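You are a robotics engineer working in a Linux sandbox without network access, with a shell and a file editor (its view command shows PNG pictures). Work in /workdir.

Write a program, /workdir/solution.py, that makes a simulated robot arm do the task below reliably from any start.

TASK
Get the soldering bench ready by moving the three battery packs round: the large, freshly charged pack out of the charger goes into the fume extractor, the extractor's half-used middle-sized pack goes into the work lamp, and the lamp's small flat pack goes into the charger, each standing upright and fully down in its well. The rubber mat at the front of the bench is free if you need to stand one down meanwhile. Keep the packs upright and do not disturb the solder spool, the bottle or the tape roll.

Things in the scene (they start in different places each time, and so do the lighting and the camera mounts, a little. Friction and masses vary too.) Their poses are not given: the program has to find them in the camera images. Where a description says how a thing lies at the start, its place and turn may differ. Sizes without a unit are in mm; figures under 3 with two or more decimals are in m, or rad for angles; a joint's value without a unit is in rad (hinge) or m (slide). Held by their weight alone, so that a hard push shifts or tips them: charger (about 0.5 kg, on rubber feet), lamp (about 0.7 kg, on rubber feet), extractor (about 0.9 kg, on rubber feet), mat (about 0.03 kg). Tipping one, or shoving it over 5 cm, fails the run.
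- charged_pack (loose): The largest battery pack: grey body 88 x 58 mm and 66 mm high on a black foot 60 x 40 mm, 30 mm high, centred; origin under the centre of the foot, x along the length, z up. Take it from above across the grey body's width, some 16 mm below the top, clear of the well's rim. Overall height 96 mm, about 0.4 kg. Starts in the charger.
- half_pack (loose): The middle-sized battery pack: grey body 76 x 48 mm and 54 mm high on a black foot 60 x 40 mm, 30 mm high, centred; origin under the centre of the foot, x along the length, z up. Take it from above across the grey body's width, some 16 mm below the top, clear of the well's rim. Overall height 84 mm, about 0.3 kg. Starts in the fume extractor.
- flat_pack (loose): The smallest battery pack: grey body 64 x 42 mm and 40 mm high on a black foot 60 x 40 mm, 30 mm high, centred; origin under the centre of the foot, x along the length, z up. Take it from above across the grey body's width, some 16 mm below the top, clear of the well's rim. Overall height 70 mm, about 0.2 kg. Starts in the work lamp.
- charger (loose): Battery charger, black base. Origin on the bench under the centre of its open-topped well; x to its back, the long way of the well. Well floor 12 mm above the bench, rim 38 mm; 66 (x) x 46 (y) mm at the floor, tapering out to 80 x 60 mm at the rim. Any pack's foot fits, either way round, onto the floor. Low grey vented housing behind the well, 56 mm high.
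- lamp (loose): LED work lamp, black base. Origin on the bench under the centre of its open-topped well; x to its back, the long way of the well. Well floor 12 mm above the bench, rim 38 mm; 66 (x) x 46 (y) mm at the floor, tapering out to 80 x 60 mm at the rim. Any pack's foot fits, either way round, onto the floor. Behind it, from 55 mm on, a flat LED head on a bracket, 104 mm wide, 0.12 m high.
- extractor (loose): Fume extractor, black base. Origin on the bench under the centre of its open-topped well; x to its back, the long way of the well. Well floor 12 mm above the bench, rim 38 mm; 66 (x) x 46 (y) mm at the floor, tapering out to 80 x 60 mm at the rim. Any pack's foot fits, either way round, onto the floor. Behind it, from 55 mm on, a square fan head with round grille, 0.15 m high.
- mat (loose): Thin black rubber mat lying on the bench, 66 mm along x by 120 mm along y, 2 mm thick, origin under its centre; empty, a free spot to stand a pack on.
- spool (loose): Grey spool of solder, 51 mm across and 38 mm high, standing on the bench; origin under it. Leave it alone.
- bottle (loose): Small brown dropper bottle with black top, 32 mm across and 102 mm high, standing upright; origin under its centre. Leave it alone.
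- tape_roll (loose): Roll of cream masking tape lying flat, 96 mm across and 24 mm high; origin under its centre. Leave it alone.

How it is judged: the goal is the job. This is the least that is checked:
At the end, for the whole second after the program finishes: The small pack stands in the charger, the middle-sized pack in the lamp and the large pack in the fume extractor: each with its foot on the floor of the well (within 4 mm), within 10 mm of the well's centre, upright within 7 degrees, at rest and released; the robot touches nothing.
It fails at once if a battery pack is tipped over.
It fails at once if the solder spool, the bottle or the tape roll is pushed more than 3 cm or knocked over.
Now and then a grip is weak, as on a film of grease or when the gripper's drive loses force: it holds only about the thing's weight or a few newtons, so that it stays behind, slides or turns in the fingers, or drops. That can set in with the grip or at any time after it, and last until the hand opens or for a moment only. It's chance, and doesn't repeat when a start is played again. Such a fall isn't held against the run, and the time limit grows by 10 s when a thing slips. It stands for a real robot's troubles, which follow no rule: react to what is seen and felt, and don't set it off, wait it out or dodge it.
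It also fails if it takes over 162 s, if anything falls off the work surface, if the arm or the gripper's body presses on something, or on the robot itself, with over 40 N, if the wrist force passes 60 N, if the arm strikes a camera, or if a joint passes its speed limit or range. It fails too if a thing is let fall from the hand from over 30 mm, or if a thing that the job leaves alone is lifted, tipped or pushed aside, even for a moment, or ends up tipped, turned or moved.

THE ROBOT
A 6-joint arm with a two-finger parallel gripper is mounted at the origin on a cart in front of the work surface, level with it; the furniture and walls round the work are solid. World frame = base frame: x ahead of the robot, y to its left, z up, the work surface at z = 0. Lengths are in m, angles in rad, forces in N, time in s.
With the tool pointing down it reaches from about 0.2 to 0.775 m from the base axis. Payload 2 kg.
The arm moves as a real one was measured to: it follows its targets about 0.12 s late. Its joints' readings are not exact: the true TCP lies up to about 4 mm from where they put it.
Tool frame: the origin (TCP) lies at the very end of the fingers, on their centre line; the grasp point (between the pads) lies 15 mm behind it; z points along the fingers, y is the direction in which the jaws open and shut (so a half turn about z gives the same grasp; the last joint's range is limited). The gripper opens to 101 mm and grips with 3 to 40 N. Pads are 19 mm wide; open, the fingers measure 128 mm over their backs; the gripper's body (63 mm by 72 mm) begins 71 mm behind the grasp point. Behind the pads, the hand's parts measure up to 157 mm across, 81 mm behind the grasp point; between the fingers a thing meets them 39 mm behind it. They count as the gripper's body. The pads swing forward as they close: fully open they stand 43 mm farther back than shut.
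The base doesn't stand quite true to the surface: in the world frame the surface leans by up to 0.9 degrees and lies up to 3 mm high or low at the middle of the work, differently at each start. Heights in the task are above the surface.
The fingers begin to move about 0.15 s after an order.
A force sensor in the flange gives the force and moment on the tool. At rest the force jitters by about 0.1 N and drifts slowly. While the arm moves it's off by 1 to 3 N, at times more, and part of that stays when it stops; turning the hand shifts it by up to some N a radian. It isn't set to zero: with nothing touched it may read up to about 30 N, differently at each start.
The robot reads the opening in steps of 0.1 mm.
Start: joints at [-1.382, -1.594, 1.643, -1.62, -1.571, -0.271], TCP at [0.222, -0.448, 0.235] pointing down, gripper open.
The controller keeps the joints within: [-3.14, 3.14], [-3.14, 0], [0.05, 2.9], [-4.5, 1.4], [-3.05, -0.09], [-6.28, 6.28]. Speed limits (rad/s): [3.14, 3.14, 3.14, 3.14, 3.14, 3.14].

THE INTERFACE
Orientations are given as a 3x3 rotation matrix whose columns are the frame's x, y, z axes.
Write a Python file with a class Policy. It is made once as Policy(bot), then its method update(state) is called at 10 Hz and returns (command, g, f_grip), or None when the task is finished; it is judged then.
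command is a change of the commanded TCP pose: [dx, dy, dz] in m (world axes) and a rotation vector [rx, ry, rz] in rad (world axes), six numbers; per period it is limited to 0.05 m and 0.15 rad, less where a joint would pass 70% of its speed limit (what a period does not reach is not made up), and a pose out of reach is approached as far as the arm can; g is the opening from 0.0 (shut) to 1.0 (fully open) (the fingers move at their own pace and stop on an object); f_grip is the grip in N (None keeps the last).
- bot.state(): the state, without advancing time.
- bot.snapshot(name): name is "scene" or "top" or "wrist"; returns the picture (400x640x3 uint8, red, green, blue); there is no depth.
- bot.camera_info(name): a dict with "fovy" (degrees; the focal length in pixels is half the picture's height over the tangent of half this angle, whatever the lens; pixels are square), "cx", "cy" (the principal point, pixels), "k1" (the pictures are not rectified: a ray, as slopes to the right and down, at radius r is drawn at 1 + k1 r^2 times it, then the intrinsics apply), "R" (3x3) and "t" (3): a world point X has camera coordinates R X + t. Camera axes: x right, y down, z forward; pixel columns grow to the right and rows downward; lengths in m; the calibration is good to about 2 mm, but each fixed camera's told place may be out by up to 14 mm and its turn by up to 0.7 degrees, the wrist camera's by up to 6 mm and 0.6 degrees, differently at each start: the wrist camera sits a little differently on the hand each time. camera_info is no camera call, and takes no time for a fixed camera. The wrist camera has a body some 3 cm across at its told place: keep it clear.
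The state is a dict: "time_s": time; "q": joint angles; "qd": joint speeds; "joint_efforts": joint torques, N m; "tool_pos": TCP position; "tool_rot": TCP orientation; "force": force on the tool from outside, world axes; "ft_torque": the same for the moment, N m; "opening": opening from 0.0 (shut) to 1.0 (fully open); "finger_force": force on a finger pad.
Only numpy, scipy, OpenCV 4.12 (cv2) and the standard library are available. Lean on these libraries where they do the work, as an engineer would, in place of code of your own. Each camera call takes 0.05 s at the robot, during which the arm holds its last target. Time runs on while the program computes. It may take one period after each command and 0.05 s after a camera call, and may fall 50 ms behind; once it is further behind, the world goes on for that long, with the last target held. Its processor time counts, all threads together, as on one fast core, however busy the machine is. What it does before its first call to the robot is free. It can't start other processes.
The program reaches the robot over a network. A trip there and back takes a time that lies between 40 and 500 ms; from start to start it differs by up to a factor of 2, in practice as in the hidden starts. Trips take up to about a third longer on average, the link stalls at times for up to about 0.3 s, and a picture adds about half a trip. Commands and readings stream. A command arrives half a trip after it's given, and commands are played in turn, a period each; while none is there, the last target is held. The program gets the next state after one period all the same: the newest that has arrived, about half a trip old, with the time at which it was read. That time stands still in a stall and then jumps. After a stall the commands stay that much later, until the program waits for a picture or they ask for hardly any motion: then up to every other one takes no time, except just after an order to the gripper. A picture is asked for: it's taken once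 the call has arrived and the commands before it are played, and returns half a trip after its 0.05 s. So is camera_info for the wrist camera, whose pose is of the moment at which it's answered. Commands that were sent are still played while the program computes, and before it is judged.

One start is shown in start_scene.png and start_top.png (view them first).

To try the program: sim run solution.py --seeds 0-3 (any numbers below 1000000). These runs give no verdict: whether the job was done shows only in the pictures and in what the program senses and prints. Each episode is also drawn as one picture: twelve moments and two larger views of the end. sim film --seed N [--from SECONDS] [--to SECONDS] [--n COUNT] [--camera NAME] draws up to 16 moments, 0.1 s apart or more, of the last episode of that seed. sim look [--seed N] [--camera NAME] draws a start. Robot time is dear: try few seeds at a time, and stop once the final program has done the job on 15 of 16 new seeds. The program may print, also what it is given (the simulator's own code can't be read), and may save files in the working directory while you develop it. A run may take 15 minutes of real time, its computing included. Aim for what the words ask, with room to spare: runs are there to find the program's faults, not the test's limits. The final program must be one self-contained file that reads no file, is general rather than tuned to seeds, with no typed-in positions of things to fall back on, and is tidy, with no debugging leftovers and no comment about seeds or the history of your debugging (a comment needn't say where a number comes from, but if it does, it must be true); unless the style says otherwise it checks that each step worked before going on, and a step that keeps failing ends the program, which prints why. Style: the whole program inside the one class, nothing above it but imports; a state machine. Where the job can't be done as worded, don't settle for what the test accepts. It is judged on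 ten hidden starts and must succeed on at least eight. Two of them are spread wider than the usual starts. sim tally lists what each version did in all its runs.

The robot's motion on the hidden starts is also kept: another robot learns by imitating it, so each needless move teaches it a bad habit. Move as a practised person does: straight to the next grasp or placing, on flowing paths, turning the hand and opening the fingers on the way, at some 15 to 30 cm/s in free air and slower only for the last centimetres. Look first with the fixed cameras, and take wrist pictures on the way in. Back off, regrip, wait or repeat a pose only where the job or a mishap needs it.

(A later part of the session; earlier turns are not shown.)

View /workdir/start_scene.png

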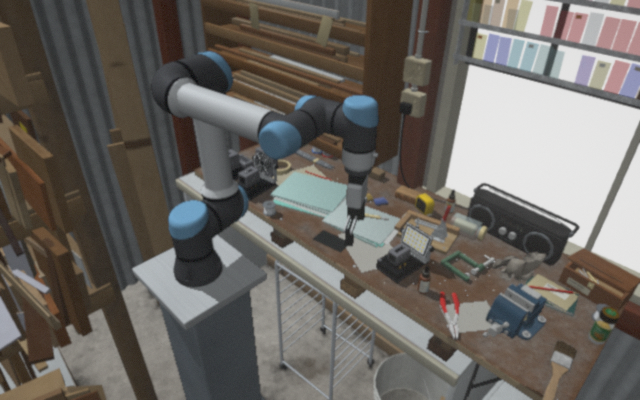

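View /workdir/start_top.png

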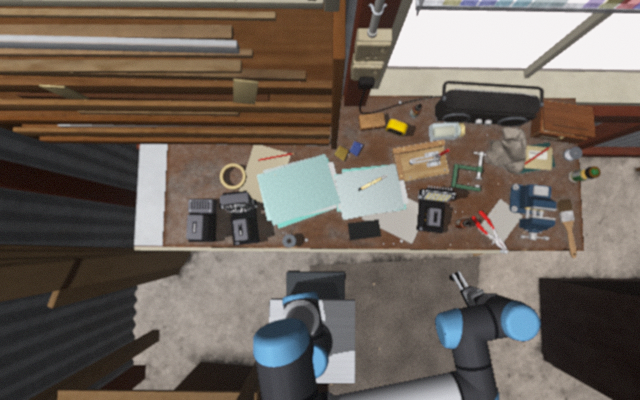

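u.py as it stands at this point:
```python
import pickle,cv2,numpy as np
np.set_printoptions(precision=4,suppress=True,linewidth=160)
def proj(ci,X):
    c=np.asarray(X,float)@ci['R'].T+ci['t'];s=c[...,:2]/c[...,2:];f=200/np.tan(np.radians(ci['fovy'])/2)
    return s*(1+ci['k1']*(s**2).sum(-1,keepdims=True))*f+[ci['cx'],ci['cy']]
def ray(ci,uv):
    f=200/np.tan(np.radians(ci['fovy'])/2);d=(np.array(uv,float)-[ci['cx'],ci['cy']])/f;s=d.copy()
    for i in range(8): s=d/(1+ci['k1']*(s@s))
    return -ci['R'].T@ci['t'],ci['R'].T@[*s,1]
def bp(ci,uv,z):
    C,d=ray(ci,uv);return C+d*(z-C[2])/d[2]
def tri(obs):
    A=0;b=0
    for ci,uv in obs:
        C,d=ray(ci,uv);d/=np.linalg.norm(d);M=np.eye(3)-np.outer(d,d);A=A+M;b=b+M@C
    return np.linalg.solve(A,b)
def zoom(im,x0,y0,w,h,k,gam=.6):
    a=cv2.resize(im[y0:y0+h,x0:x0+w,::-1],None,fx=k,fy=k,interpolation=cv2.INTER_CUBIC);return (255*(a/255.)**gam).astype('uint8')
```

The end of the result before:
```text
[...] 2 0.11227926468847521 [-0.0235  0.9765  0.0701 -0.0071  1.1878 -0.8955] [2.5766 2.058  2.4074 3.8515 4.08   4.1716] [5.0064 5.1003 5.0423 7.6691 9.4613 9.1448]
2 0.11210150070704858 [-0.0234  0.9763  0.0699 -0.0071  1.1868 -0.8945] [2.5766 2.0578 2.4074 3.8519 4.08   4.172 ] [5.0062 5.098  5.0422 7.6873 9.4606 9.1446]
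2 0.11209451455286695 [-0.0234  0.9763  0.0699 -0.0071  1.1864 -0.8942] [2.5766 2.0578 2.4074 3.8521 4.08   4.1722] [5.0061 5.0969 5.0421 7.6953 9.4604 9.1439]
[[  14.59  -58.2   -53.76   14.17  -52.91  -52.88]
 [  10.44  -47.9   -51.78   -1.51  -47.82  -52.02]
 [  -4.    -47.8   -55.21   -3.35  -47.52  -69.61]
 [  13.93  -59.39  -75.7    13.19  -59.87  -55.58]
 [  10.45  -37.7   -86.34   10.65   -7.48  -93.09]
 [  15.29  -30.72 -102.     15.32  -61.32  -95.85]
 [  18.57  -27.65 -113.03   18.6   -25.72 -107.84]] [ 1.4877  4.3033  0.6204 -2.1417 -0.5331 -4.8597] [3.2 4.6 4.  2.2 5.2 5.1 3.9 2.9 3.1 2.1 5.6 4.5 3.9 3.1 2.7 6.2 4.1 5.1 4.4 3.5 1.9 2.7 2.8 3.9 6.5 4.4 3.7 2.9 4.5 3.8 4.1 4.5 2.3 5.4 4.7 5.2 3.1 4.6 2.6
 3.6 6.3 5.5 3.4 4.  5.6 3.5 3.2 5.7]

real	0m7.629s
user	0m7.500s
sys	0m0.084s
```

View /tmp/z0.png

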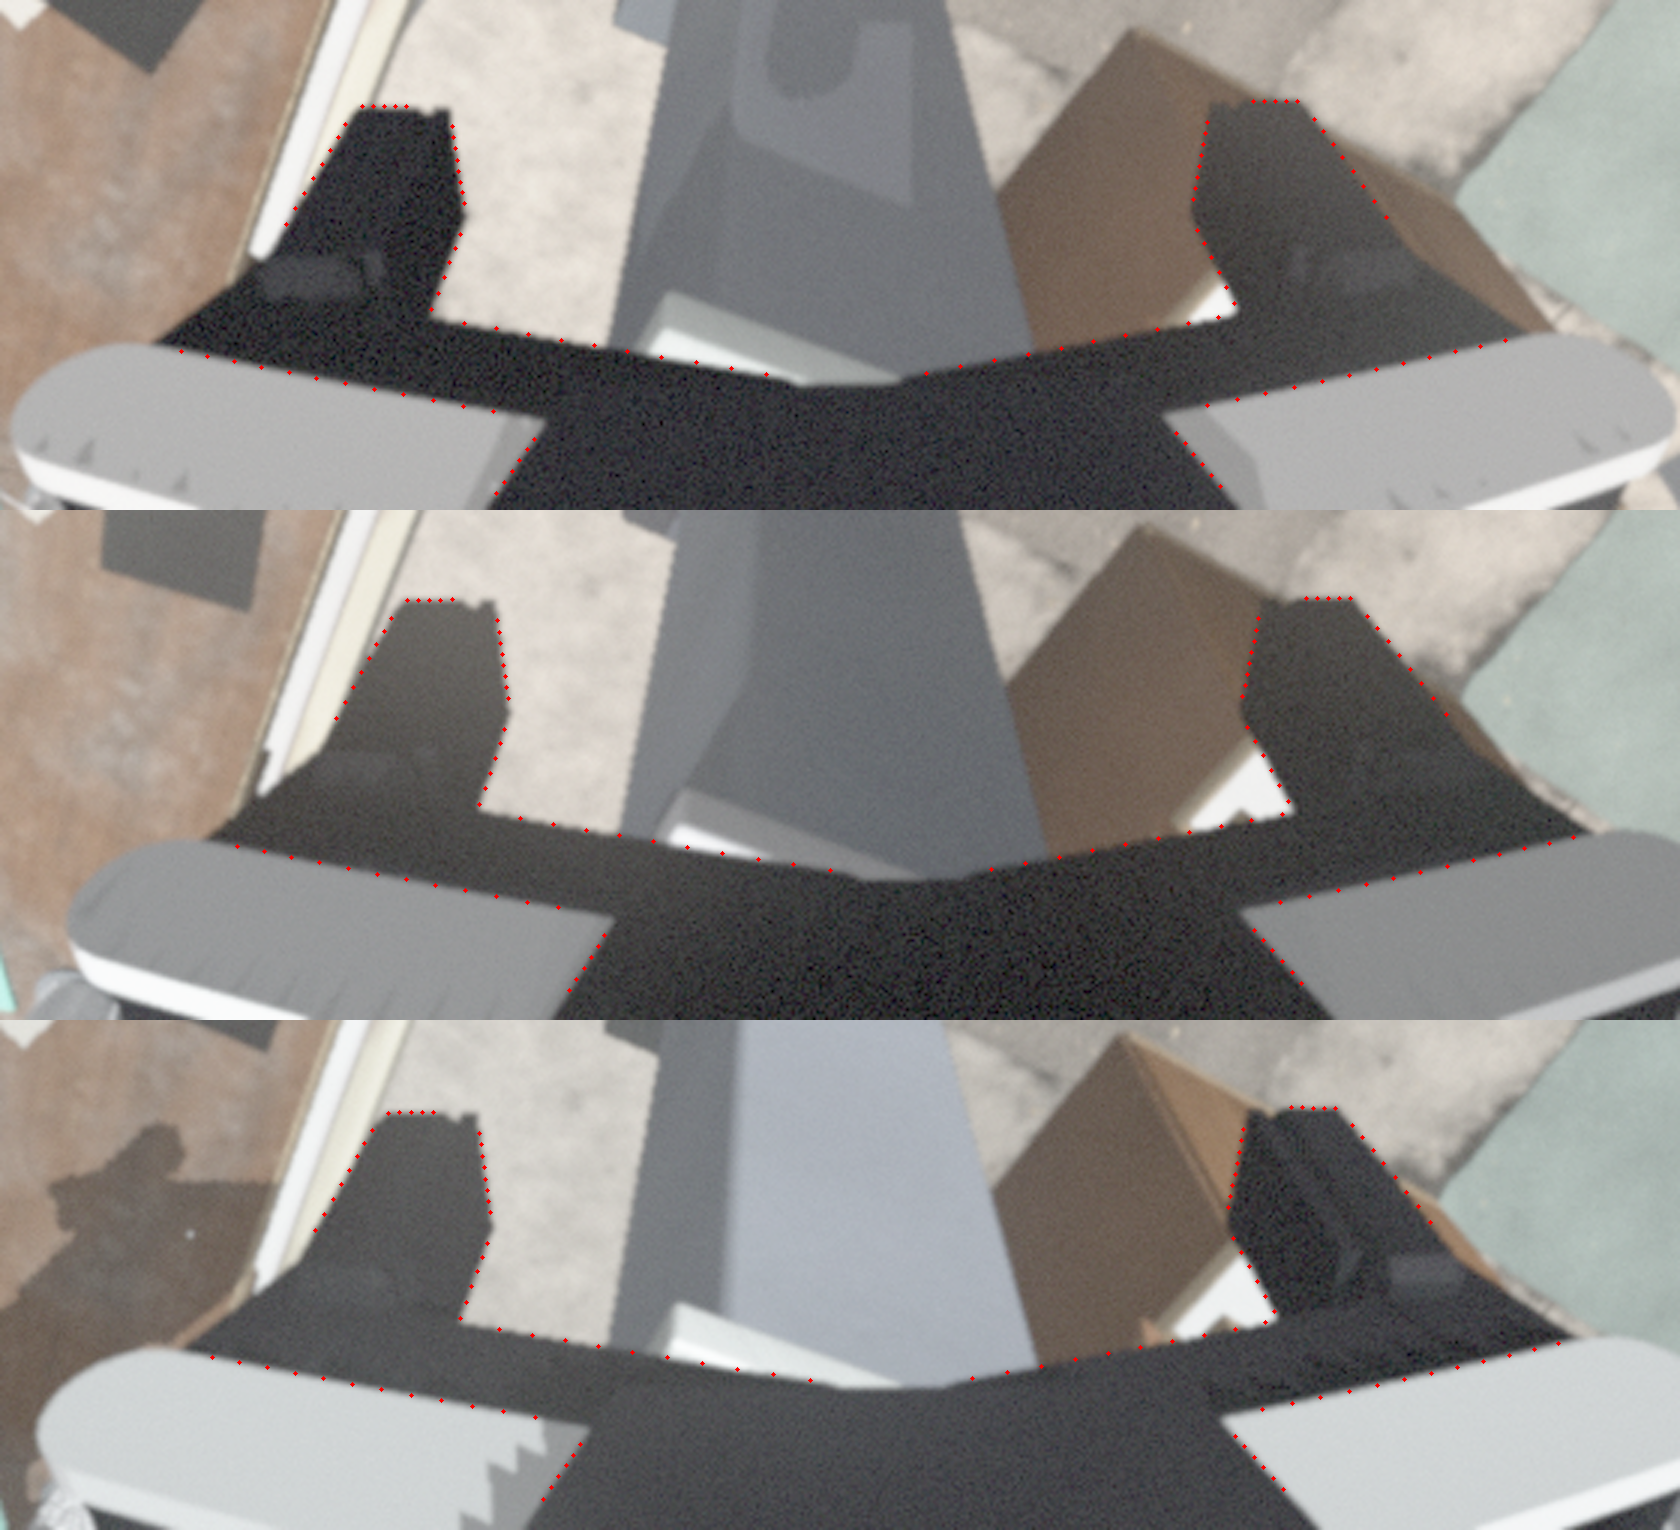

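```bash
cd /workdir; sed -i 's/^N=\[5,8/Cc=-c1["R"].T@c1["t"];S=Cc+(S-Cc)*1.055\nN=[5,8/' m3.py; OMP_NUM_THREADS=1 python3 m3.py | tail -11; cat > m4.py <<'E'
from u import *
from scipy.spatial.transform import Rotation as Ro
P,L=pickle.load(open('d/p1.pkl','rb'));D={p['tag']:p for p in P}
def cam(p,m=np.array([.1,4,.1,-.7,1.1,-5])):
    ci=dict(p['ci']);Rt=p['st']['tool_rot'];C=-ci['R'].T@ci['t']+Rt@m[:3]/1e3
    ci['R']=Ro.from_rotvec(m[3:]/1e3).as_matrix()@ci['R'];ci['t']=-ci['R']@C;return ci
X=dict(lamp=(408.9,-424,-1.7,-.008),ext=(416.3,322.1,.7,.027),chg=(458.6,475,-1.9,.18))
def loc(k,w): x=X[k];return ((w*1e3-x[:3])@Ro.from_euler('z',x[3]).as_matrix()).round()
h=lambda X,Y,o=80:(220+X/4-.4,o+Y/4-.4)
for k,l in dict(lamp=[(102,765,120),(563,765,120),(165,805,112),(182,505,20)],ext=[(145,850,150),(600,845,150),(165,950,140),(590,945,140),(215,530,20)],chg=[(288,662,56),(615,608,56),(590,440,56)]).items():
    for a,b,z in l: print(k,loc(k,bp(cam(D[k+'_hi']),h(a,b),z/1e3)))
for k,a,b in (('lamp',(152,515),(75,730)),('lamp',(548,513),(587,733)),('ext',(180,545),(128,730)),('ext',(575,535),(615,718))):
    print(k,loc(k,tri([(cam(D[k+'_hi']),h(*a)),(cam(D[k+'_lo']),h(*b,90))])))
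E
python3 m4.py
```

```text
2 0.1109537127356201 [-0.0578  0.5574  0.0894 -0.0028  1.3442 -0.9309] [2.7002 2.1586 2.5296 3.8385 4.0757 4.1707] [5.2723 4.874  5.2786 7.7274 9.5655 9.199 ]
2 0.11076253261626957 [-0.0577  0.5572  0.0893 -0.0029  1.343  -0.9295] [2.7002 2.1584 2.5296 3.839  4.0757 4.1709] [5.2721 4.8714 5.2785 7.7465 9.5646 9.1993]
2 0.1107762045104151 [-0.0577  0.5572  0.0893 -0.0029  1.3428 -0.9292] [2.7002 2.1583 2.5296 3.8396 4.0758 4.1709] [5.272  4.8703 5.2784 7.7548 9.5646 9.1992]
[[  10.4   -61.03  -47.18    9.96  -55.43  -46.37]
 [   6.09  -50.36  -45.48   -6.52  -50.29  -45.7 ]
 [  -8.97  -50.25  -49.04   -8.25  -49.95  -64.23]
 [   9.89  -62.44  -70.54    9.09  -62.96  -49.34]
 [   6.2   -39.33  -81.85    6.44   -7.57  -88.97]
 [  11.3   -31.99  -98.32   11.3   -64.17  -91.83]
 [  14.87  -28.99 -109.87   14.89  -26.97 -104.39]] [ 1.5134  4.0475  0.6624 -2.2986 -0.4394 -4.933 ] [3.7 4.4 4.2 2.4 5.4 5.5 4.3 2.7 2.9 2.5 5.5 4.7 4.1 3.5 3.1 6.1 4.1 5.3 4.7 3.3 2.1 2.6 2.8 4.1 6.6 4.2 3.8 3.4 4.3 3.9 4.3 5.  2.5 5.7 4.5 5.5 3.6 4.6 2.9
 4.  6.3 5.7 3.1 4.1 5.5 3.4 3.3 5.8]
lamp [ 82. -51. 122.]
lamp [ 82.  51. 122.]
lamp [ 98. -39. 114.]
lamp [ 65. -46.  22.]
ext [ 84. -46. 149.]
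ext [ 86.  46. 149.]
ext [119. -47. 139.]
ext [120.  46. 139.]
ext [ 74. -46.  19.]
chg [ 98. -43.  58.]
chg [97. 43. 58.]
chg [50. 43. 58.]
lamp [ 67. -54.  23.]
lamp [64. 54. 27.]
ext [ 78. -55.  21.]
ext [78. 54. 20.]
```

```bash
cd /workdir; cat > solution.py <<'E'
import itertools

import cv2
import numpy as np
from scipy.optimize import least_squares
from scipy.spatial.transform import Rotation


class Policy:
    """Moves three battery packs round their wells, standing one on the mat meanwhile.

    The top camera finds the devices and the mat roughly; the wrist camera, calibrated on the
    gripper's own outline, measures each pack and well on the way in; the force sensor ends
    each placing.

    A pose is (x, y, z, yaw, pitch, roll) in m and rad; shapes are given in mm. The hand's
    pose is that of an upright frame at the TCP whose x axis points away from the wrist
    camera, so a hand with a device's yaw looks at that device from its front.
    """

    # Length, width and overall height of each pack, and the lit LEDs of its gauge.
    SIZE = {"large": (88, 58, 96), "middle": (76, 48, 84), "small": (64, 42, 70)}
    LIT = {"large": 4, "middle": 2, "small": 0}
    FIRST_PACK = {"charger": "large", "extractor": "middle", "lamp": "small"}
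    GOAL = {"large": "extractor", "middle": "lamp", "small": "charger"}
    HEAD_TOP = {"lamp": 0.12, "extractor": 0.15}
    FOOT = 30
    FLOOR = 0.012
    MAT_TOP = 0.002

    # Edges of one half of the open gripper in the hand frame, fitted to wrist pictures.
    HAND_OUTLINE = (
        ((-10.40, -61.03, 47.18), (-9.96, -55.43, 46.37)),
        ((-6.09, -50.36, 45.48), (6.52, -50.29, 45.70)),
        ((8.97, -50.25, 49.04), (8.25, -49.95, 64.23)),
        ((-9.89, -62.44, 70.54), (-9.09, -62.96, 49.34)),
        ((-6.20, -39.33, 81.85), (-6.44, -7.57, 88.97)),
        ((-11.30, -31.99, 98.32), (-11.30, -64.17, 91.83)),
        ((-14.87, -28.99, 109.87), (-14.89, -26.97, 104.39)),
    )
    TOOL_TO_HAND = np.diag([-1.0, 1.0, -1.0])
    STROKE = 101.0
    JAW_GAP = 18.0          # total play between the pads and a pack on the way in and out, mm
    GRIP = 25.0

    PERIOD = 0.1
    FAST, NEAR, CREEP = 0.28, 0.10, 0.015
    ACCELERATION = 0.7
    METRIC = np.array([1, 1, 1, 0.22, 0.22, 0.22])      # path length per m and per rad
    LOOK_HEIGHT = 0.165     # TCP height for a wrist picture; the fingers clear every device
    CARRY_HEIGHT = 0.135    # a carried foot clears the bottle and the seated packs
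    BUMP = 10.0             # force that stops a move, N
    TOUCH = 4.0             # force that shows a pack has come down, N
    TRIES = 4

    # ------------------------------------------------------------------ state machine

    def __init__(self, bot):
        self.bot = bot
        self.now = bot.state()
        self.target = self.hand_pose()
        self.path = []
        self.opening = 1.0
        self.site = {}                  # where a pack's foot stands, per device and for the mat
        self.measured = set()           # sites seen by the wrist camera
        self.place_of = {pack: site for site, pack in self.FIRST_PACK.items()}
        self.pose_of = {}               # last known pose of each pack that has been looked at
        self.pack = self.destination = self.in_hand = self.goal = None
        self.lens = self.mount = self.rest_force = None
        self.setbacks = {}
        self.state, self.ticks = self.survey, 0

    def update(self, state):
        """Runs states until one stays for this period. A state returns its successor or None."""
        self.now = state
        while (successor := self.state()) is not None:
            if successor == self.finished:
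                return None
            self.state, self.ticks = successor, 0
        self.ticks += 1
        previous = self.target
        if self.path:
            self.target = self.path.pop(0)
        turn = self.rotation(self.target) * self.rotation(previous).inv()
        return np.r_[self.target[:3] - previous[:3], turn.as_rotvec()], self.opening, self.GRIP

    def finished(self):
        """The final state."""

    def give_up(self, reason):
        print("Giving up:", reason)
        return self.finished

    def retry(self, reason, successor):
        """Counts a failed step, and goes on with the successor unless it keeps failing."""
        key = self.pack, reason
        self.setbacks[key] = self.setbacks.get(key, 0) + 1
        message = f"{reason} ({self.pack} pack)" if self.pack else reason
        if self.setbacks[key] >= self.TRIES:
            return self.give_up(f"{message}, {self.TRIES} times")
        print("Trying again:", message)
        return successor

    def survey(self):
        """Finds the devices and the mat from above, and calibrates the wrist camera."""
        sites = self.find_sites(self.bot.snapshot("top"), self.bot.camera_info("top"))
        if sites is None:
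            return self.retry("the devices and the mat are not all seen", self.survey)
        self.site = sites
        if not self.calibrate_wrist_camera():
            return self.retry("the wrist camera does not see the gripper", self.survey)
        return self.choose

    def choose(self):
        """Takes the pack whose well is free, or else the best one to stand on the mat."""
        waiting = [pack for pack in self.GOAL if self.place_of[pack] != self.GOAL[pack]]
        if not waiting:
            self.plan((self.raised(self.target, 0.07), self.FAST))
            return self.withdraw
        ready = [pack for pack in waiting if self.GOAL[pack] not in self.place_of.values()]
        self.pack = ready[0] if ready else min(waiting, key=self.tour_length)
        self.destination = self.GOAL[self.pack] if ready else "mat"
        return self.set_out

    def set_out(self):
        """Starts the move to the viewpoint above the pack."""
        view = self.at_height(self.expected_pose(), self.LOOK_HEIGHT)
        distance = np.linalg.norm(view[:2] - self.target[:2])
        crest = self.LOOK_HEIGHT + min(0.04, 0.15 * distance)
        legs = [(view, self.FAST)]
        if self.target[2] < self.LOOK_HEIGHT and distance > 0.01:
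            over = self.at_height(view + 0.15 * (self.target - view), crest)
            legs = [(self.at_height(self.target, crest), self.FAST, 0.07), (over, self.FAST, 0.1)] + legs
        self.plan(*legs, rest=1)
        return self.approach

    def approach(self):
        if self.now["tool_pos"][2] > self.LOOK_HEIGHT - 0.02:
            self.opening = self.clear_opening()
        return None if self.path else self.locate

    def locate(self):
        """Measures the pack, and its well if that is new, and starts down to the grasp."""
        picture, camera = self.wrist_view()
        place = self.place_of[self.pack]
        fresh = place in self.FIRST_PACK and place not in self.measured
        found = self.find_pack(picture, camera, self.expected_pose(), fresh)
        if found is None:
            return self.retry("the pack is not where it should be", self.locate)
        pose, well = found
        if fresh:
            self.record_site(place, well)
        if "mat" not in self.measured:
            self.refine_mat(picture, camera, pose[2] - self.FLOOR)
        self.pose_of[self.pack] = pose
        _, width, height = self.SIZE[self.pack]
        grasp = self.raised(pose, (height - 16 - 15 - self.pad_setback(width)) / 1000)
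        self.in_hand = np.linalg.inv(self.matrix(grasp)) @ self.matrix(pose)
        self.rest_force = self.now["force"]
        self.opening = self.clear_opening()
        self.plan((self.raised(grasp, 0.045), self.FAST, 0.015), (grasp, self.NEAR))
        return self.reach

    def reach(self):
        if np.linalg.norm(self.force()) > self.BUMP:
            self.path = []
            return self.retry("the fingers hit something on the way down", self.set_out)
        return None if self.path else self.grip

    def grip(self):
        """Closes the fingers, and lifts once they press on something as wide as the pack."""
        self.opening = 0.0
        if self.holding() and self.now["finger_force"] > 0.6 * self.GRIP:
            self.plan_carry()
            return self.carry
        if self.ticks > 15:
            return self.retry("the grip does not hold", self.let_go)
        return None

    def carry(self):
        if not self.holding():
            return self.retry("the pack slipped out of the fingers", self.let_go)
        return None if self.path else self.inspect

    def inspect(self):
        """Checks how the pack sits in the fingers, and starts down to the destination."""
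        picture, _ = self.wrist_view()
        if not self.holding():
            return self.retry("the pack slipped out of the fingers", self.let_go)
        self.check_hold(picture)
        self.goal = self.placing_pose()
        self.rest_force = self.now["force"]
        self.plan((self.raised(self.goal, 0.035), self.FAST, 0.01),
                  (self.raised(self.goal, 0.004), self.NEAR), end_speed=self.CREEP)
        return self.lower

    def lower(self):
        if self.force()[2] > self.BUMP or not self.holding():
            self.path = []
        return None if self.path else self.seat

    def seat(self):
        """Creeps down until the pack's foot meets the floor."""
        height = self.now["tool_pos"][2]
        if self.force()[2] > self.TOUCH or height < self.goal[2] - 0.008:
            self.path = [self.at_height(self.target, height)]
            self.pose_of[self.pack] = self.site[self.destination].copy()
            self.place_of[self.pack] = self.destination
            return self.release
        step = max(self.target[2] - self.CREEP * self.PERIOD, min(self.target[2], height - 0.005))
        self.path = [self.at_height(self.target, step)]
        return None

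    def release(self):
        self.opening = self.clear_opening()
        if self.now["opening"] > self.opening - 0.1:
            return self.choose
        return self.give_up("the fingers do not open") if self.ticks > 30 else None

    def let_go(self):
        self.path = []
        self.opening = self.clear_opening()
        return self.set_out if self.now["opening"] > self.opening - 0.05 else None

    def withdraw(self):
        if self.path:
            return None
        print("Done: all three packs are seated in their new wells.")
        return self.finished

    # ------------------------------------------------------------------ what is known and felt

    def hand_pose(self):
        turn = Rotation.from_matrix(self.now["tool_rot"] @ self.TOOL_TO_HAND)
        return np.r_[self.now["tool_pos"], turn.as_euler("ZYX")]

    def force(self):
        return self.now["force"] - self.rest_force

    def holding(self):
        return abs(self.now["opening"] * self.STROKE - self.SIZE[self.pack][1]) < 4

    def clear_opening(self):
        return (self.SIZE[self.pack][1] + self.JAW_GAP) / self.STROKE

    @staticmethod
    def pad_setback(gap):
        """How far behind their shut position the pads stand, swinging on 55 mm links."""
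        return 54.9 - np.sqrt(55 ** 2 - (gap / 2 + 3.2) ** 2)

    def expected_pose(self):
        if self.pack in self.pose_of:
            return self.pose_of[self.pack]
        return self.site[self.place_of[self.pack]]

    def placing_pose(self):
        """The hand pose that stands the held pack on its destination."""
        return self.pose(self.matrix(self.site[self.destination]) @ np.linalg.inv(self.in_hand))

    def record_site(self, name, pose):
        """Stores a measured site, and corrects the unmeasured ones by the same shift."""
        shift = pose[:3] - self.site[name][:3]
        self.site[name] = pose
        self.measured.add(name)
        for other in self.site.keys() - self.measured:
            self.site[other][:3] += shift

    def tour_length(self, parked):
        """The distance travelled over the whole job if this pack is the one stood on the mat."""
        free = self.place_of[parked]
        stops = [free, "mat"]
        while free != self.GOAL[parked]:
            source = next(self.place_of[pack] for pack in self.GOAL if self.GOAL[pack] == free)
            stops += [source, free]
            free = source
        points = [self.target[:2]] + [self.site[name][:2] for name in stops + ["mat", free]]
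        return np.linalg.norm(np.diff(points, axis=0), axis=1).sum()

    # ------------------------------------------------------------------ poses and paths

    @staticmethod
    def rotation(pose):
        return Rotation.from_euler("ZYX", pose[3:])

    def matrix(self, pose):
        frame = np.eye(4)
        frame[:3, :3], frame[:3, 3] = self.rotation(pose).as_matrix(), pose[:3]
        return frame

    @staticmethod
    def pose(frame):
        return np.r_[frame[:3, 3], Rotation.from_matrix(frame[:3, :3]).as_euler("ZYX")]

    @staticmethod
    def moved(frame, points):
        return points @ frame[:3, :3].T + frame[:3, 3]

    @staticmethod
    def at_height(pose, z):
        return np.r_[pose[:2], z, pose[3:]]

    def raised(self, pose, dz):
        return self.at_height(pose, pose[2] + dz)

    def plan(self, *legs, end_speed=0.0, rest=0):
        """Makes the path, one target a period, along legs (pose, speed[, corner radius])."""
        points, limits = [self.target], [self.FAST]
        for (corner, speed, *radius), following in zip(legs, legs[1:] + (None,)):
            start, leave, arrive = points[-1], corner, corner
            if following is not None:
                before, after = (np.linalg.norm((pose - corner) * self.METRIC) + 1e-9
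                                 for pose in (start, following[0]))
                leave = corner + (start - corner) * min(radius[0] / before, 1.0)
                arrive = corner + (following[0] - corner) * min(radius[0] / after, 0.6)
            u = np.linspace(0, 1, 41)[1:, None]
            points += list(start + (leave - start) * u)
            points += list((1 - u) ** 2 * leave + 2 * u * (1 - u) * corner + u ** 2 * arrive)
            limits += [speed] * 80
        points, speeds = np.array(points), np.array(limits)
        keep = np.r_[True, np.linalg.norm(np.diff(points, axis=0), axis=1) > 1e-8]
        points, speeds = points[keep], speeds[keep]
        if len(points) < 3:
            self.path = [legs[-1][0]] * (1 + rest)
            return
        steps = np.diff(points, axis=0) * self.METRIC
        lengths = np.linalg.norm(steps, axis=1)
        bend = np.linalg.norm(np.diff(steps / lengths[:, None], axis=0), axis=1)
        curvature = 2 * bend / (lengths[1:] + lengths[:-1]) + 1e-9
        speeds[1:-1] = np.minimum(speeds[1:-1], np.sqrt(1.5 * self.ACCELERATION / curvature))
        speeds[0], speeds[-1] = 0.0, end_speed
        along = np.r_[0, np.cumsum(lengths)]
        speeds = np.sqrt((speeds ** 2 + 2 * self.ACCELERATION * abs(along[:, None] - along)).min(axis=1))
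        times = np.r_[0, np.cumsum(2 * lengths / (speeds[1:] + speeds[:-1]))]
        ticks = np.linspace(0, times[-1], int(np.ceil(times[-1] / self.PERIOD)) + 1)[1:]
        self.path = list(np.column_stack([np.interp(ticks, times, axis) for axis in points.T]))
        self.path += self.path[-1:] * rest

    def plan_carry(self):
        """Plans an arch from the grasp to above the destination, over any head in the way."""
        end = self.placing_pose()
        length, width, _ = self.SIZE[self.pack]
        outline = np.array([(x * (length / 2 + 3), y * (width / 2 + 20), 0)
                            for x in (-1, 0, 1) for y in (-1, 0, 1)]) / 1000
        swept = np.vstack([self.moved(self.matrix(pose), outline)
                           for pose in np.linspace(self.target, end, 60)])
        height, radius = self.CARRY_HEIGHT, 0.08
        for name, top in self.HEAD_TOP.items():
            x, y, _ = self.moved(np.linalg.inv(self.matrix(self.site[name])), swept).T
            if np.any((x > 0.055) & (x < 0.135) & (abs(y) < 0.075)):
                height, radius = max(height, top + 0.03), 0.055
        height -= self.in_hand[2, 3]
        self.plan((self.at_height(self.target, height), self.FAST, radius),
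                  (self.at_height(end, height), self.FAST, radius),
                  (self.raised(end, 0.06), self.FAST), rest=1)

    # ------------------------------------------------------------------ cameras

    @staticmethod
    def camera(info):
        """A camera as (lens, frame), the frame taking world points to camera coordinates."""
        focal = 200 / np.tan(np.radians(info["fovy"]) / 2)
        frame = np.eye(4)
        frame[:3, :3], frame[:3, 3] = info["R"], info["t"]
        return (focal, np.array([info["cx"], info["cy"]]), info["k1"]), frame

    def project(self, camera, points):
        (focal, centre, k1), frame = camera
        local = self.moved(frame, points)
        slopes = local[..., :2] / local[..., 2:]
        return centre + focal * slopes * (1 + k1 * (slopes ** 2).sum(axis=-1, keepdims=True))

    @staticmethod
    def eye(camera):
        return np.linalg.inv(camera[1])[:3, 3]

    def back_project(self, camera, pixel, z):
        """The point at height z that is seen at a pixel."""
        (focal, centre, k1), frame = camera
        intrinsics = np.array([[focal, 0, centre[0]], [0, focal, centre[1]], [0, 0, 1]])
        slopes = cv2.undistortPoints(np.array([[pixel]], float), intrinsics, np.array([k1, 0, 0, 0]))
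        ray, eye = frame[:3, :3].T @ np.r_[slopes.ravel(), 1], self.eye(camera)
        return eye + ray * (z - eye[2]) / ray[2]

    def shifted(self, camera, pose, height, pixels):
        """The pose slid sideways so that its point at a height moves by some pixels."""
        anchor = self.raised(pose, height)[:3]
        seen = self.back_project(camera, self.project(camera, anchor) + pixels, anchor[2])
        return np.r_[seen[:2], pose[2:]]

    def wrist_view(self):
        """A grey wrist picture and the camera that took it."""
        picture = self.bot.snapshot("wrist").mean(axis=2, dtype=np.float32)
        self.now = self.bot.state()
        return picture, (self.lens, self.mount @ np.linalg.inv(self.matrix(self.hand_pose())))

    # ------------------------------------------------------------------ rough places, from above

    def box_faces(self, low, high, top_shade, side_shade):
        (x0, y0, z0), (x1, y1, z1) = low, high
        ring = [(x0, y0), (x1, y0), (x1, y1), (x0, y1)]
        sides = [([(*a, z0), (*b, z0), (*b, z1), (*a, z1)], side_shade)
                 for a, b in zip(ring, ring[1:] + ring[:1])]
        return sides + [([(*corner, z1) for corner in ring], top_shade)]

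    def appearance(self, name):
        """Quadrilaterals and their brightness, in drawing order, for a site seen from above."""
        def patch(x0, x1, half_width, z0, z1, shade):
            return [([(x0, -half_width, z0), (x1, -half_width, z1),
                      (x1, half_width, z1), (x0, half_width, z0)], shade)]

        if name == "mat":
            return patch(-45, 45, 72, 0, 0, 100) + patch(-33, 33, 60, 2, 2, 30)
        pack = self.FIRST_PACK[name]
        length, width, height = self.SIZE[pack]
        top = height + 12
        faces = patch(-65, 55, 56, 0, 0, 85) + self.box_faces((-55, -46, 0), (55, 46, 38), 30, 22)
        if name == "charger":
            faces += self.box_faces((50, -43, 0), (98, 43, 56), 125, 55) + patch(62, 92, 30, 56, 56, 90)
        else:
            faces += patch(55, 80, 46, 20, 20, 25)
        faces += self.box_faces((-length / 2, -width / 2, 42), (length / 2, width / 2, top), 125, 55)
        faces += patch(-20, 17, 6.5, top, top, 30)
        if self.LIT[pack]:
            faces += patch(-17, -17 + 7.5 * self.LIT[pack], 3, top, top, 255)
        if name == "lamp":
            faces += patch(60, 82, 50, 55, 120, 105) + patch(82, 98, 50, 120, 114, 45)
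        if name == "extractor":
            faces += patch(60, 85, 46, 60, 150, 75) + patch(85, 120, 46, 150, 140, 105)
        return faces

    def match_site(self, picture, camera, faces, pose, reach):
        """Correlates a drawing at the pose with the picture up to some pixels away."""
        quads = self.project(camera, self.moved(self.matrix(pose), np.array([f[0] for f in faces]) / 1000))
        corner = np.floor(quads.min(axis=(0, 1))).astype(int) - 1
        size = np.ceil(quads.max(axis=(0, 1))).astype(int) + 2 - corner
        drawing = np.zeros((3 * size[1], 3 * size[0], 2), np.float32)
        for quad, (_, shade) in zip(quads, faces):
            cv2.fillConvexPoly(drawing, np.rint(3 * (quad - corner) + 1).astype(np.int32), (shade, 1))
        shade, cover = cv2.split(cv2.GaussianBlur(cv2.resize(drawing, size, interpolation=cv2.INTER_AREA), (0, 0), 0.8))
        low = np.maximum(corner - reach, 0)
        high = np.maximum(corner + size + reach, 0)
        window = picture[low[1]:high[1], low[0]:high[0]]
        if window.shape[0] < size[1] or window.shape[1] < size[0]:
            return -1.0, pose
        scores = cv2.matchTemplate(window, np.log(shade / (cover + 1e-6) + 20), cv2.TM_CCOEFF_NORMED,
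                                   mask=(cover > 0.6).astype(np.uint8))
        _, score, _, best = cv2.minMaxLoc(np.nan_to_num(scores, posinf=0.0))
        return score, self.shifted(camera, pose, quads is None or 0.0, low + best - corner)

    def site_candidates(self, picture, camera, name):
        """The best few (score, pose) for a device or the mat within the arm's reach."""
        faces = self.appearance(name)
        rough = [self.match_site(picture, camera, faces, np.array([x, y, 0, yaw, 0, 0]), 34)
                 for x in (0.37, 0.59) for y in np.linspace(-0.66, 0.66, 7)
                 for yaw in np.linspace(-0.6, 0.6, 5) if np.hypot(x, y) < 0.8]
        found = []
        for _, pose in sorted(rough, key=lambda match: -match[0]):
            if len(found) < 4 and all(np.linalg.norm(pose[:2] - other[:2]) > 0.06 for _, other in found):
                turns = [pose + [0, 0, 0, turn, 0, 0] for turn in np.linspace(-0.2, 0.2, 9)]
                found.append(max((self.match_site(picture, camera, faces, turned, 4) for turned in turns),
                                 key=lambda match: match[0]))
        return found

    def find_sites(self, colours, info):
        """The arrangement of the three devices and the mat that fits the top picture best."""
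        picture, camera = np.log(colours.mean(axis=2, dtype=np.float32) + 20), self.camera(info)
        names = [*self.FIRST_PACK, "mat"]
        options = [choice for choice in itertools.product(*(self.site_candidates(picture, camera, n) for n in names))
                   if all(np.linalg.norm(a[1][:2] - b[1][:2]) > 0.08 for a, b in itertools.combinations(choice, 2))]
        best = max(options, key=lambda choice: sum(score for score, _ in choice), default=None)
        if best is None or min(score for score, _ in best) < 0.4:
            return None
        return {name: self.raised(pose, self.MAT_TOP if name == "mat" else self.FLOOR)
                for name, (_, pose) in zip(names, best)}

    # ------------------------------------------------------------------ edge models

    @staticmethod
    def edge(start, end, count, bright_side):
        """Samples of an edge: each a point, one farther along and one on its bright side, in m."""
        points = np.linspace(start, end, count)
        along = np.subtract(end, start) / np.linalg.norm(np.subtract(end, start))
        return np.stack([points, points + along, points + bright_side], axis=1) / 1000

    def hand_edges(self, eye):
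        edges = []
        for side in (1, -1):
            for start, end in np.array(self.HAND_OUTLINE) * (1, side, 1):
                bright = side * np.cross(end - start, start - 1000 * eye)
                edges.append(self.edge(start, end, 8, bright / np.linalg.norm(bright)))
        return np.vstack(edges)

    def pack_edges(self, eye):
        """The gauge, the end label and the rounded long sides as seen from a point in the pack's frame."""
        length, width, top = self.SIZE[self.pack]
        eye, rounding = 1000 * eye, 6.0
        edges = []
        for side in (1, -1):
            edges.append(self.edge((-17, side * 6.4, top), (17, side * 6.4, top), 12, (0, side, 0)))
            edges.append(self.edge((side * 19.9, -5, top), (side * 19.9, 5, top), 5, (side, 0, 0)))
            if side * eye[1] < width / 2 + 10:
                axis = np.array([0, side * (width / 2 - rounding), top - rounding])
                sight = (axis - eye)[1:] / np.linalg.norm((axis - eye)[1:])
                _, y, z = axis + side * rounding * np.array([0, -sight[1], sight[0]])
                edges.append(self.edge((7 - length / 2, y, z), (length / 2 - 16, y, z), 12, (0, -side, 0)))
            if side * eye[0] > length / 2 + 25:
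                for flank in (1, -1):
                    x, y = side * length / 2, flank * 0.312 * width
                    edges.append(self.edge((x, y, top - 13), (x, y, self.FOOT + 9), 4, (0, flank, 0)))
        return np.vstack(edges)

    def base_edges(self, eye):
        """The sides and front of a device's base, from its well's floor, where its pack leaves them in view."""
        edges = np.vstack([self.edge((-45, side * 45.7, 26), (25, side * 45.7, 26), 12, (0, side, 0))
                           for side in (1, -1) if side * eye[1] < 0.055]
                          + [self.edge((-55, -38, -10), (-55, 38, -10), 12, (-1, 0, 0))])
        length, width, top = np.array(self.SIZE[self.pack]) / 1000
        points = edges[:, 0]
        sight = points + (eye - points) * ((top - points[:, 2:]) / (eye[2] - points[:, 2:]))
        return edges[(abs(sight[:, 0]) > length / 2 + 0.004) | (abs(sight[:, 1]) > width / 2 + 0.003)]

    def mat_edges(self):
        return np.vstack([edge for side in (1, -1) for edge in (
            self.edge((side * 33, -55, 0), (side * 33, 55, 0), 16, (side, 0, 0)),
            self.edge((-28, side * 60, 0), (28, side * 60, 0), 10, (0, side, 0)))])

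    # ------------------------------------------------------------------ fitting edges to pictures

    def drawn(self, camera, edges):
        """The pixels of edge samples, and their unit normals towards the bright side."""
        pixels, along, bright = self.project(camera, edges).transpose(1, 0, 2)
        normals = (along - pixels)[:, ::-1] * (1, -1)
        normals *= np.sign(((bright - pixels) * normals).sum(axis=1, keepdims=True))
        return pixels, normals / (np.linalg.norm(normals, axis=1, keepdims=True) + 1e-9)

    @staticmethod
    def gradients(picture):
        smooth = cv2.GaussianBlur(np.log(picture + 20), (0, 0), 1.5)
        return [cv2.Sobel(smooth, -1, dx, 1 - dx) for dx in (1, 0)]

    def best_shift(self, gradients, camera, edges, reach):
        """The score and pixel shift at which the edges lie best on the picture's gradients."""
        pixels, normals = self.drawn(camera, edges)
        size = (2 * reach + 1,) * 2
        scores = sum(np.clip(sum(weight * cv2.getRectSubPix(gradient, size, tuple(np.rint(pixel)))
                                 for weight, gradient in zip(normal.tolist(), gradients)), -0.6, 0.6)
                     for pixel, normal in zip(pixels, normals))
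        _, score, _, best = cv2.minMaxLoc(scores)
        return score / len(pixels), np.array(best) - reach

    @staticmethod
    def edge_offsets(picture, pixels, normals, reach):
        """How far along each normal the steepest rise in brightness lies, and whether there is one."""
        steps = np.arange(-reach - 1, reach + 1.01, 0.25)
        line = pixels[:, None] + normals[:, None] * steps[:, None]
        profile = sum(cv2.remap(picture, (line + side * normals[:, None, ::-1] * (1, -1)).astype(np.float32),
                                None, cv2.INTER_LINEAR, borderMode=cv2.BORDER_REPLICATE) for side in (-1, 0, 1)) / 3
        rise, steps = profile[:, 8:] - profile[:, :-8], steps[4:-4]
        peak = rise.max(axis=1, keepdims=True)
        weights = np.clip(rise - 0.6 * peak, 0, None) * (abs(steps - steps[rise.argmax(axis=1), None]) < 2)
        return (weights * steps).sum(axis=1) / (weights.sum(axis=1) + 1e-9), peak[:, 0] > 5

    def fit(self, picture, camera, model, start, spread):
        """Fits the parameters of model(parameters) -> edges, held to the start within their spread.

        Returns them with the share of the edge samples that the picture bears out.
        """
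        spread, change = np.array(spread), np.zeros(len(spread))
        for reach in (5, 3, 2):
            pixels, normals = self.drawn(camera, model(start + change * spread))
            offsets, seen = self.edge_offsets(picture, pixels, normals, reach)
            slopes = np.column_stack([
                ((self.project(camera, model(start + (change + nudge) * spread)[:, 0]) - pixels) * normals).sum(axis=1)
                for nudge in 0.01 * np.eye(len(spread))]) / 0.01
            design = np.vstack([slopes[seen], 0.5 * np.eye(len(spread))])
            wanted = np.r_[offsets[seen], -0.5 * change]
            step = least_squares(lambda x: design @ x - wanted, 0 * change, jac=lambda x: design.copy(),
                                 loss="cauchy", f_scale=reach / 4, ftol=1e-4).x
            change = change + step
        return start + change * spread, np.mean(seen & (abs(offsets - slopes @ step) < 0.8))

    def calibrate_wrist_camera(self):
        """Corrects the told mount so that the open gripper's outline lies where it is seen."""
        picture = self.bot.snapshot("wrist").mean(axis=2, dtype=np.float32)
        self.lens, told = self.camera(self.bot.camera_info("wrist"))
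        told = told @ self.matrix(self.hand_pose())
        camera = self.lens, np.eye(4)
        edges = self.moved(told, self.hand_edges(np.linalg.inv(told)[:3, 3]))
        gradients = self.gradients(picture)
        _, shift, depth = max(((*self.best_shift(gradients, camera, edges + (0, 0, depth), 25), depth)
                               for depth in (-0.004, 0.0, 0.004)), key=lambda match: match[0])
        start = np.r_[shift * edges[:, 0, 2].mean() / self.lens[0], depth, 0, 0, 0]
        error, support = self.fit(picture, camera, lambda pose: self.moved(self.matrix(pose), edges),
                                  start, [0.004] * 3 + [0.004] * 3)
        self.mount = self.matrix(error) @ told
        return support > 0.6

    def seen_from(self, camera, pose):
        """The camera's place in the frame of a pose."""
        return self.moved(np.linalg.inv(self.matrix(pose)), self.eye(camera))

    def find_pack(self, picture, camera, guess, with_well):
        """The pose of the upright pack near a guess, and of the well it stands in, or None."""
        def shapes(pose):
            eye = self.seen_from(camera, pose)
            return self.pack_edges(eye), self.base_edges(eye) if with_well else np.empty((0, 3, 3))

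        gradients, top = self.gradients(picture), self.SIZE[self.pack][2] / 1000
        for reach, turns in ((70, (0,)), (10, (-0.1, -0.05, 0, 0.05, 0.1))):
            poses = [guess + [0, 0, 0, turn, 0, 0] for turn in turns]
            _, shift, guess = max(((*self.best_shift(gradients, camera, self.moved(self.matrix(pose), np.vstack(shapes(pose))),
                                                     reach), pose) for pose in poses), key=lambda match: match[0])
            guess = self.shifted(camera, guess, top, shift)

        def split(values):
            pose = np.r_[values[:4], 0, 0]
            return pose, pose + np.r_[values[4:6], 0, values[6], 0, 0]

        for _ in range(2):
            parts = shapes(guess)
            values, support = self.fit(
                picture, camera,
                lambda values: np.vstack([self.moved(self.matrix(pose), part) for pose, part in zip(split(values), parts)]),
                np.r_[guess[:4], 0, 0, 0], (0.01, 0.01, 0.01, 0.1, 0.001, 0.001, 0.015))
            guess = split(values)[0]
        return split(values) if support > 0.5 else None

    def refine_mat(self, picture, camera, bench):
        """Measures the mat if the picture shows it."""
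        guess, edges = self.at_height(self.site["mat"], bench + self.MAT_TOP), self.mat_edges()
        if np.linalg.norm(guess[:2] - self.eye(camera)[:2]) > 0.4:
            return
        _, shift = self.best_shift(self.gradients(picture), camera, self.moved(self.matrix(guess), edges), 20)
        values, support = self.fit(picture, camera, lambda v: self.moved(self.matrix(np.r_[v, 0, 0]), edges),
                                   self.shifted(camera, guess, 0, shift)[:4], (0.01, 0.01, 0.002, 0.1))
        if support > 0.55:
            self.site["mat"] = np.r_[values, 0, 0]
            self.measured.add("mat")

    def check_hold(self, picture):
        """Measures the pack in the fingers."""
        camera, guess = (self.lens, self.mount), self.pose(self.in_hand)
        edges = self.pack_edges(self.seen_from(camera, guess))
        pose, support = self.fit(picture, camera, lambda pose: self.moved(self.matrix(pose), edges), guess,
                                 (0.01, 0.003, 0.01, 0.02, 0.05, 0.01))
        return pose, support
E
cat > ttop.py <<'E'
from u import *
import sys,time
from solution import Policy
P,L=pickle.load(open('d/p1.pkl','rb'));ci=P[0]['ci']
p=object.__new__(Policy);out=[]
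from multiprocessing import Pool
def f(s):
    cv2.setNumThreads(1)
    im=cv2.imread(f'd/top_{s}.png')[...,::-1].copy();C={}
    o=Policy.site_candidates
    def sc(a,b,n): C[n]=o(p,a,b,n);return C[n]
    p.site_candidates=sc
    t=time.process_time();S=p.find_sites(im,ci);t=time.process_time()-t
    txt=f'{s} {t:.2f} '
    for n in C:
        k=[np.allclose(c[1][:2],S[n][:2]) for c in C[n]].index(True) if S else 0
        txt+=f"| {n[:3]} {C[n][k][0]:.2f} vs {max(c[0] for i,c in enumerate(C[n]) if i!=k):.2f} {C[n][k][1][[0,1,3]].round(2)} "
    a=cv2.resize(im[140:265,135:500,::-1],None,fx=1.3,fy=1.3)
    for n in S or []:
        q=(proj(ci,S[n][:3])-[135,140])*1.3;cv2.putText(a,n[0].upper(),(int(q[0]-5),int(q[1]+5)),0,.5,(0,0,255),2)
    cv2.putText(a,str(s),(0,15),0,.5,(0,255,255),1)
    return txt,a
R=Pool(4).map(f,range(120))
for t,a in R: print(t)
for k in range(3): cv2.imwrite(f'/tmp/z{k}.png',np.vstack([np.hstack([r[1] for r in R[i:i+4]]) for i in range(40*k,40*k+40,4)]))
E
OMP_NUM_THREADS=1 python3 ttop.py
```

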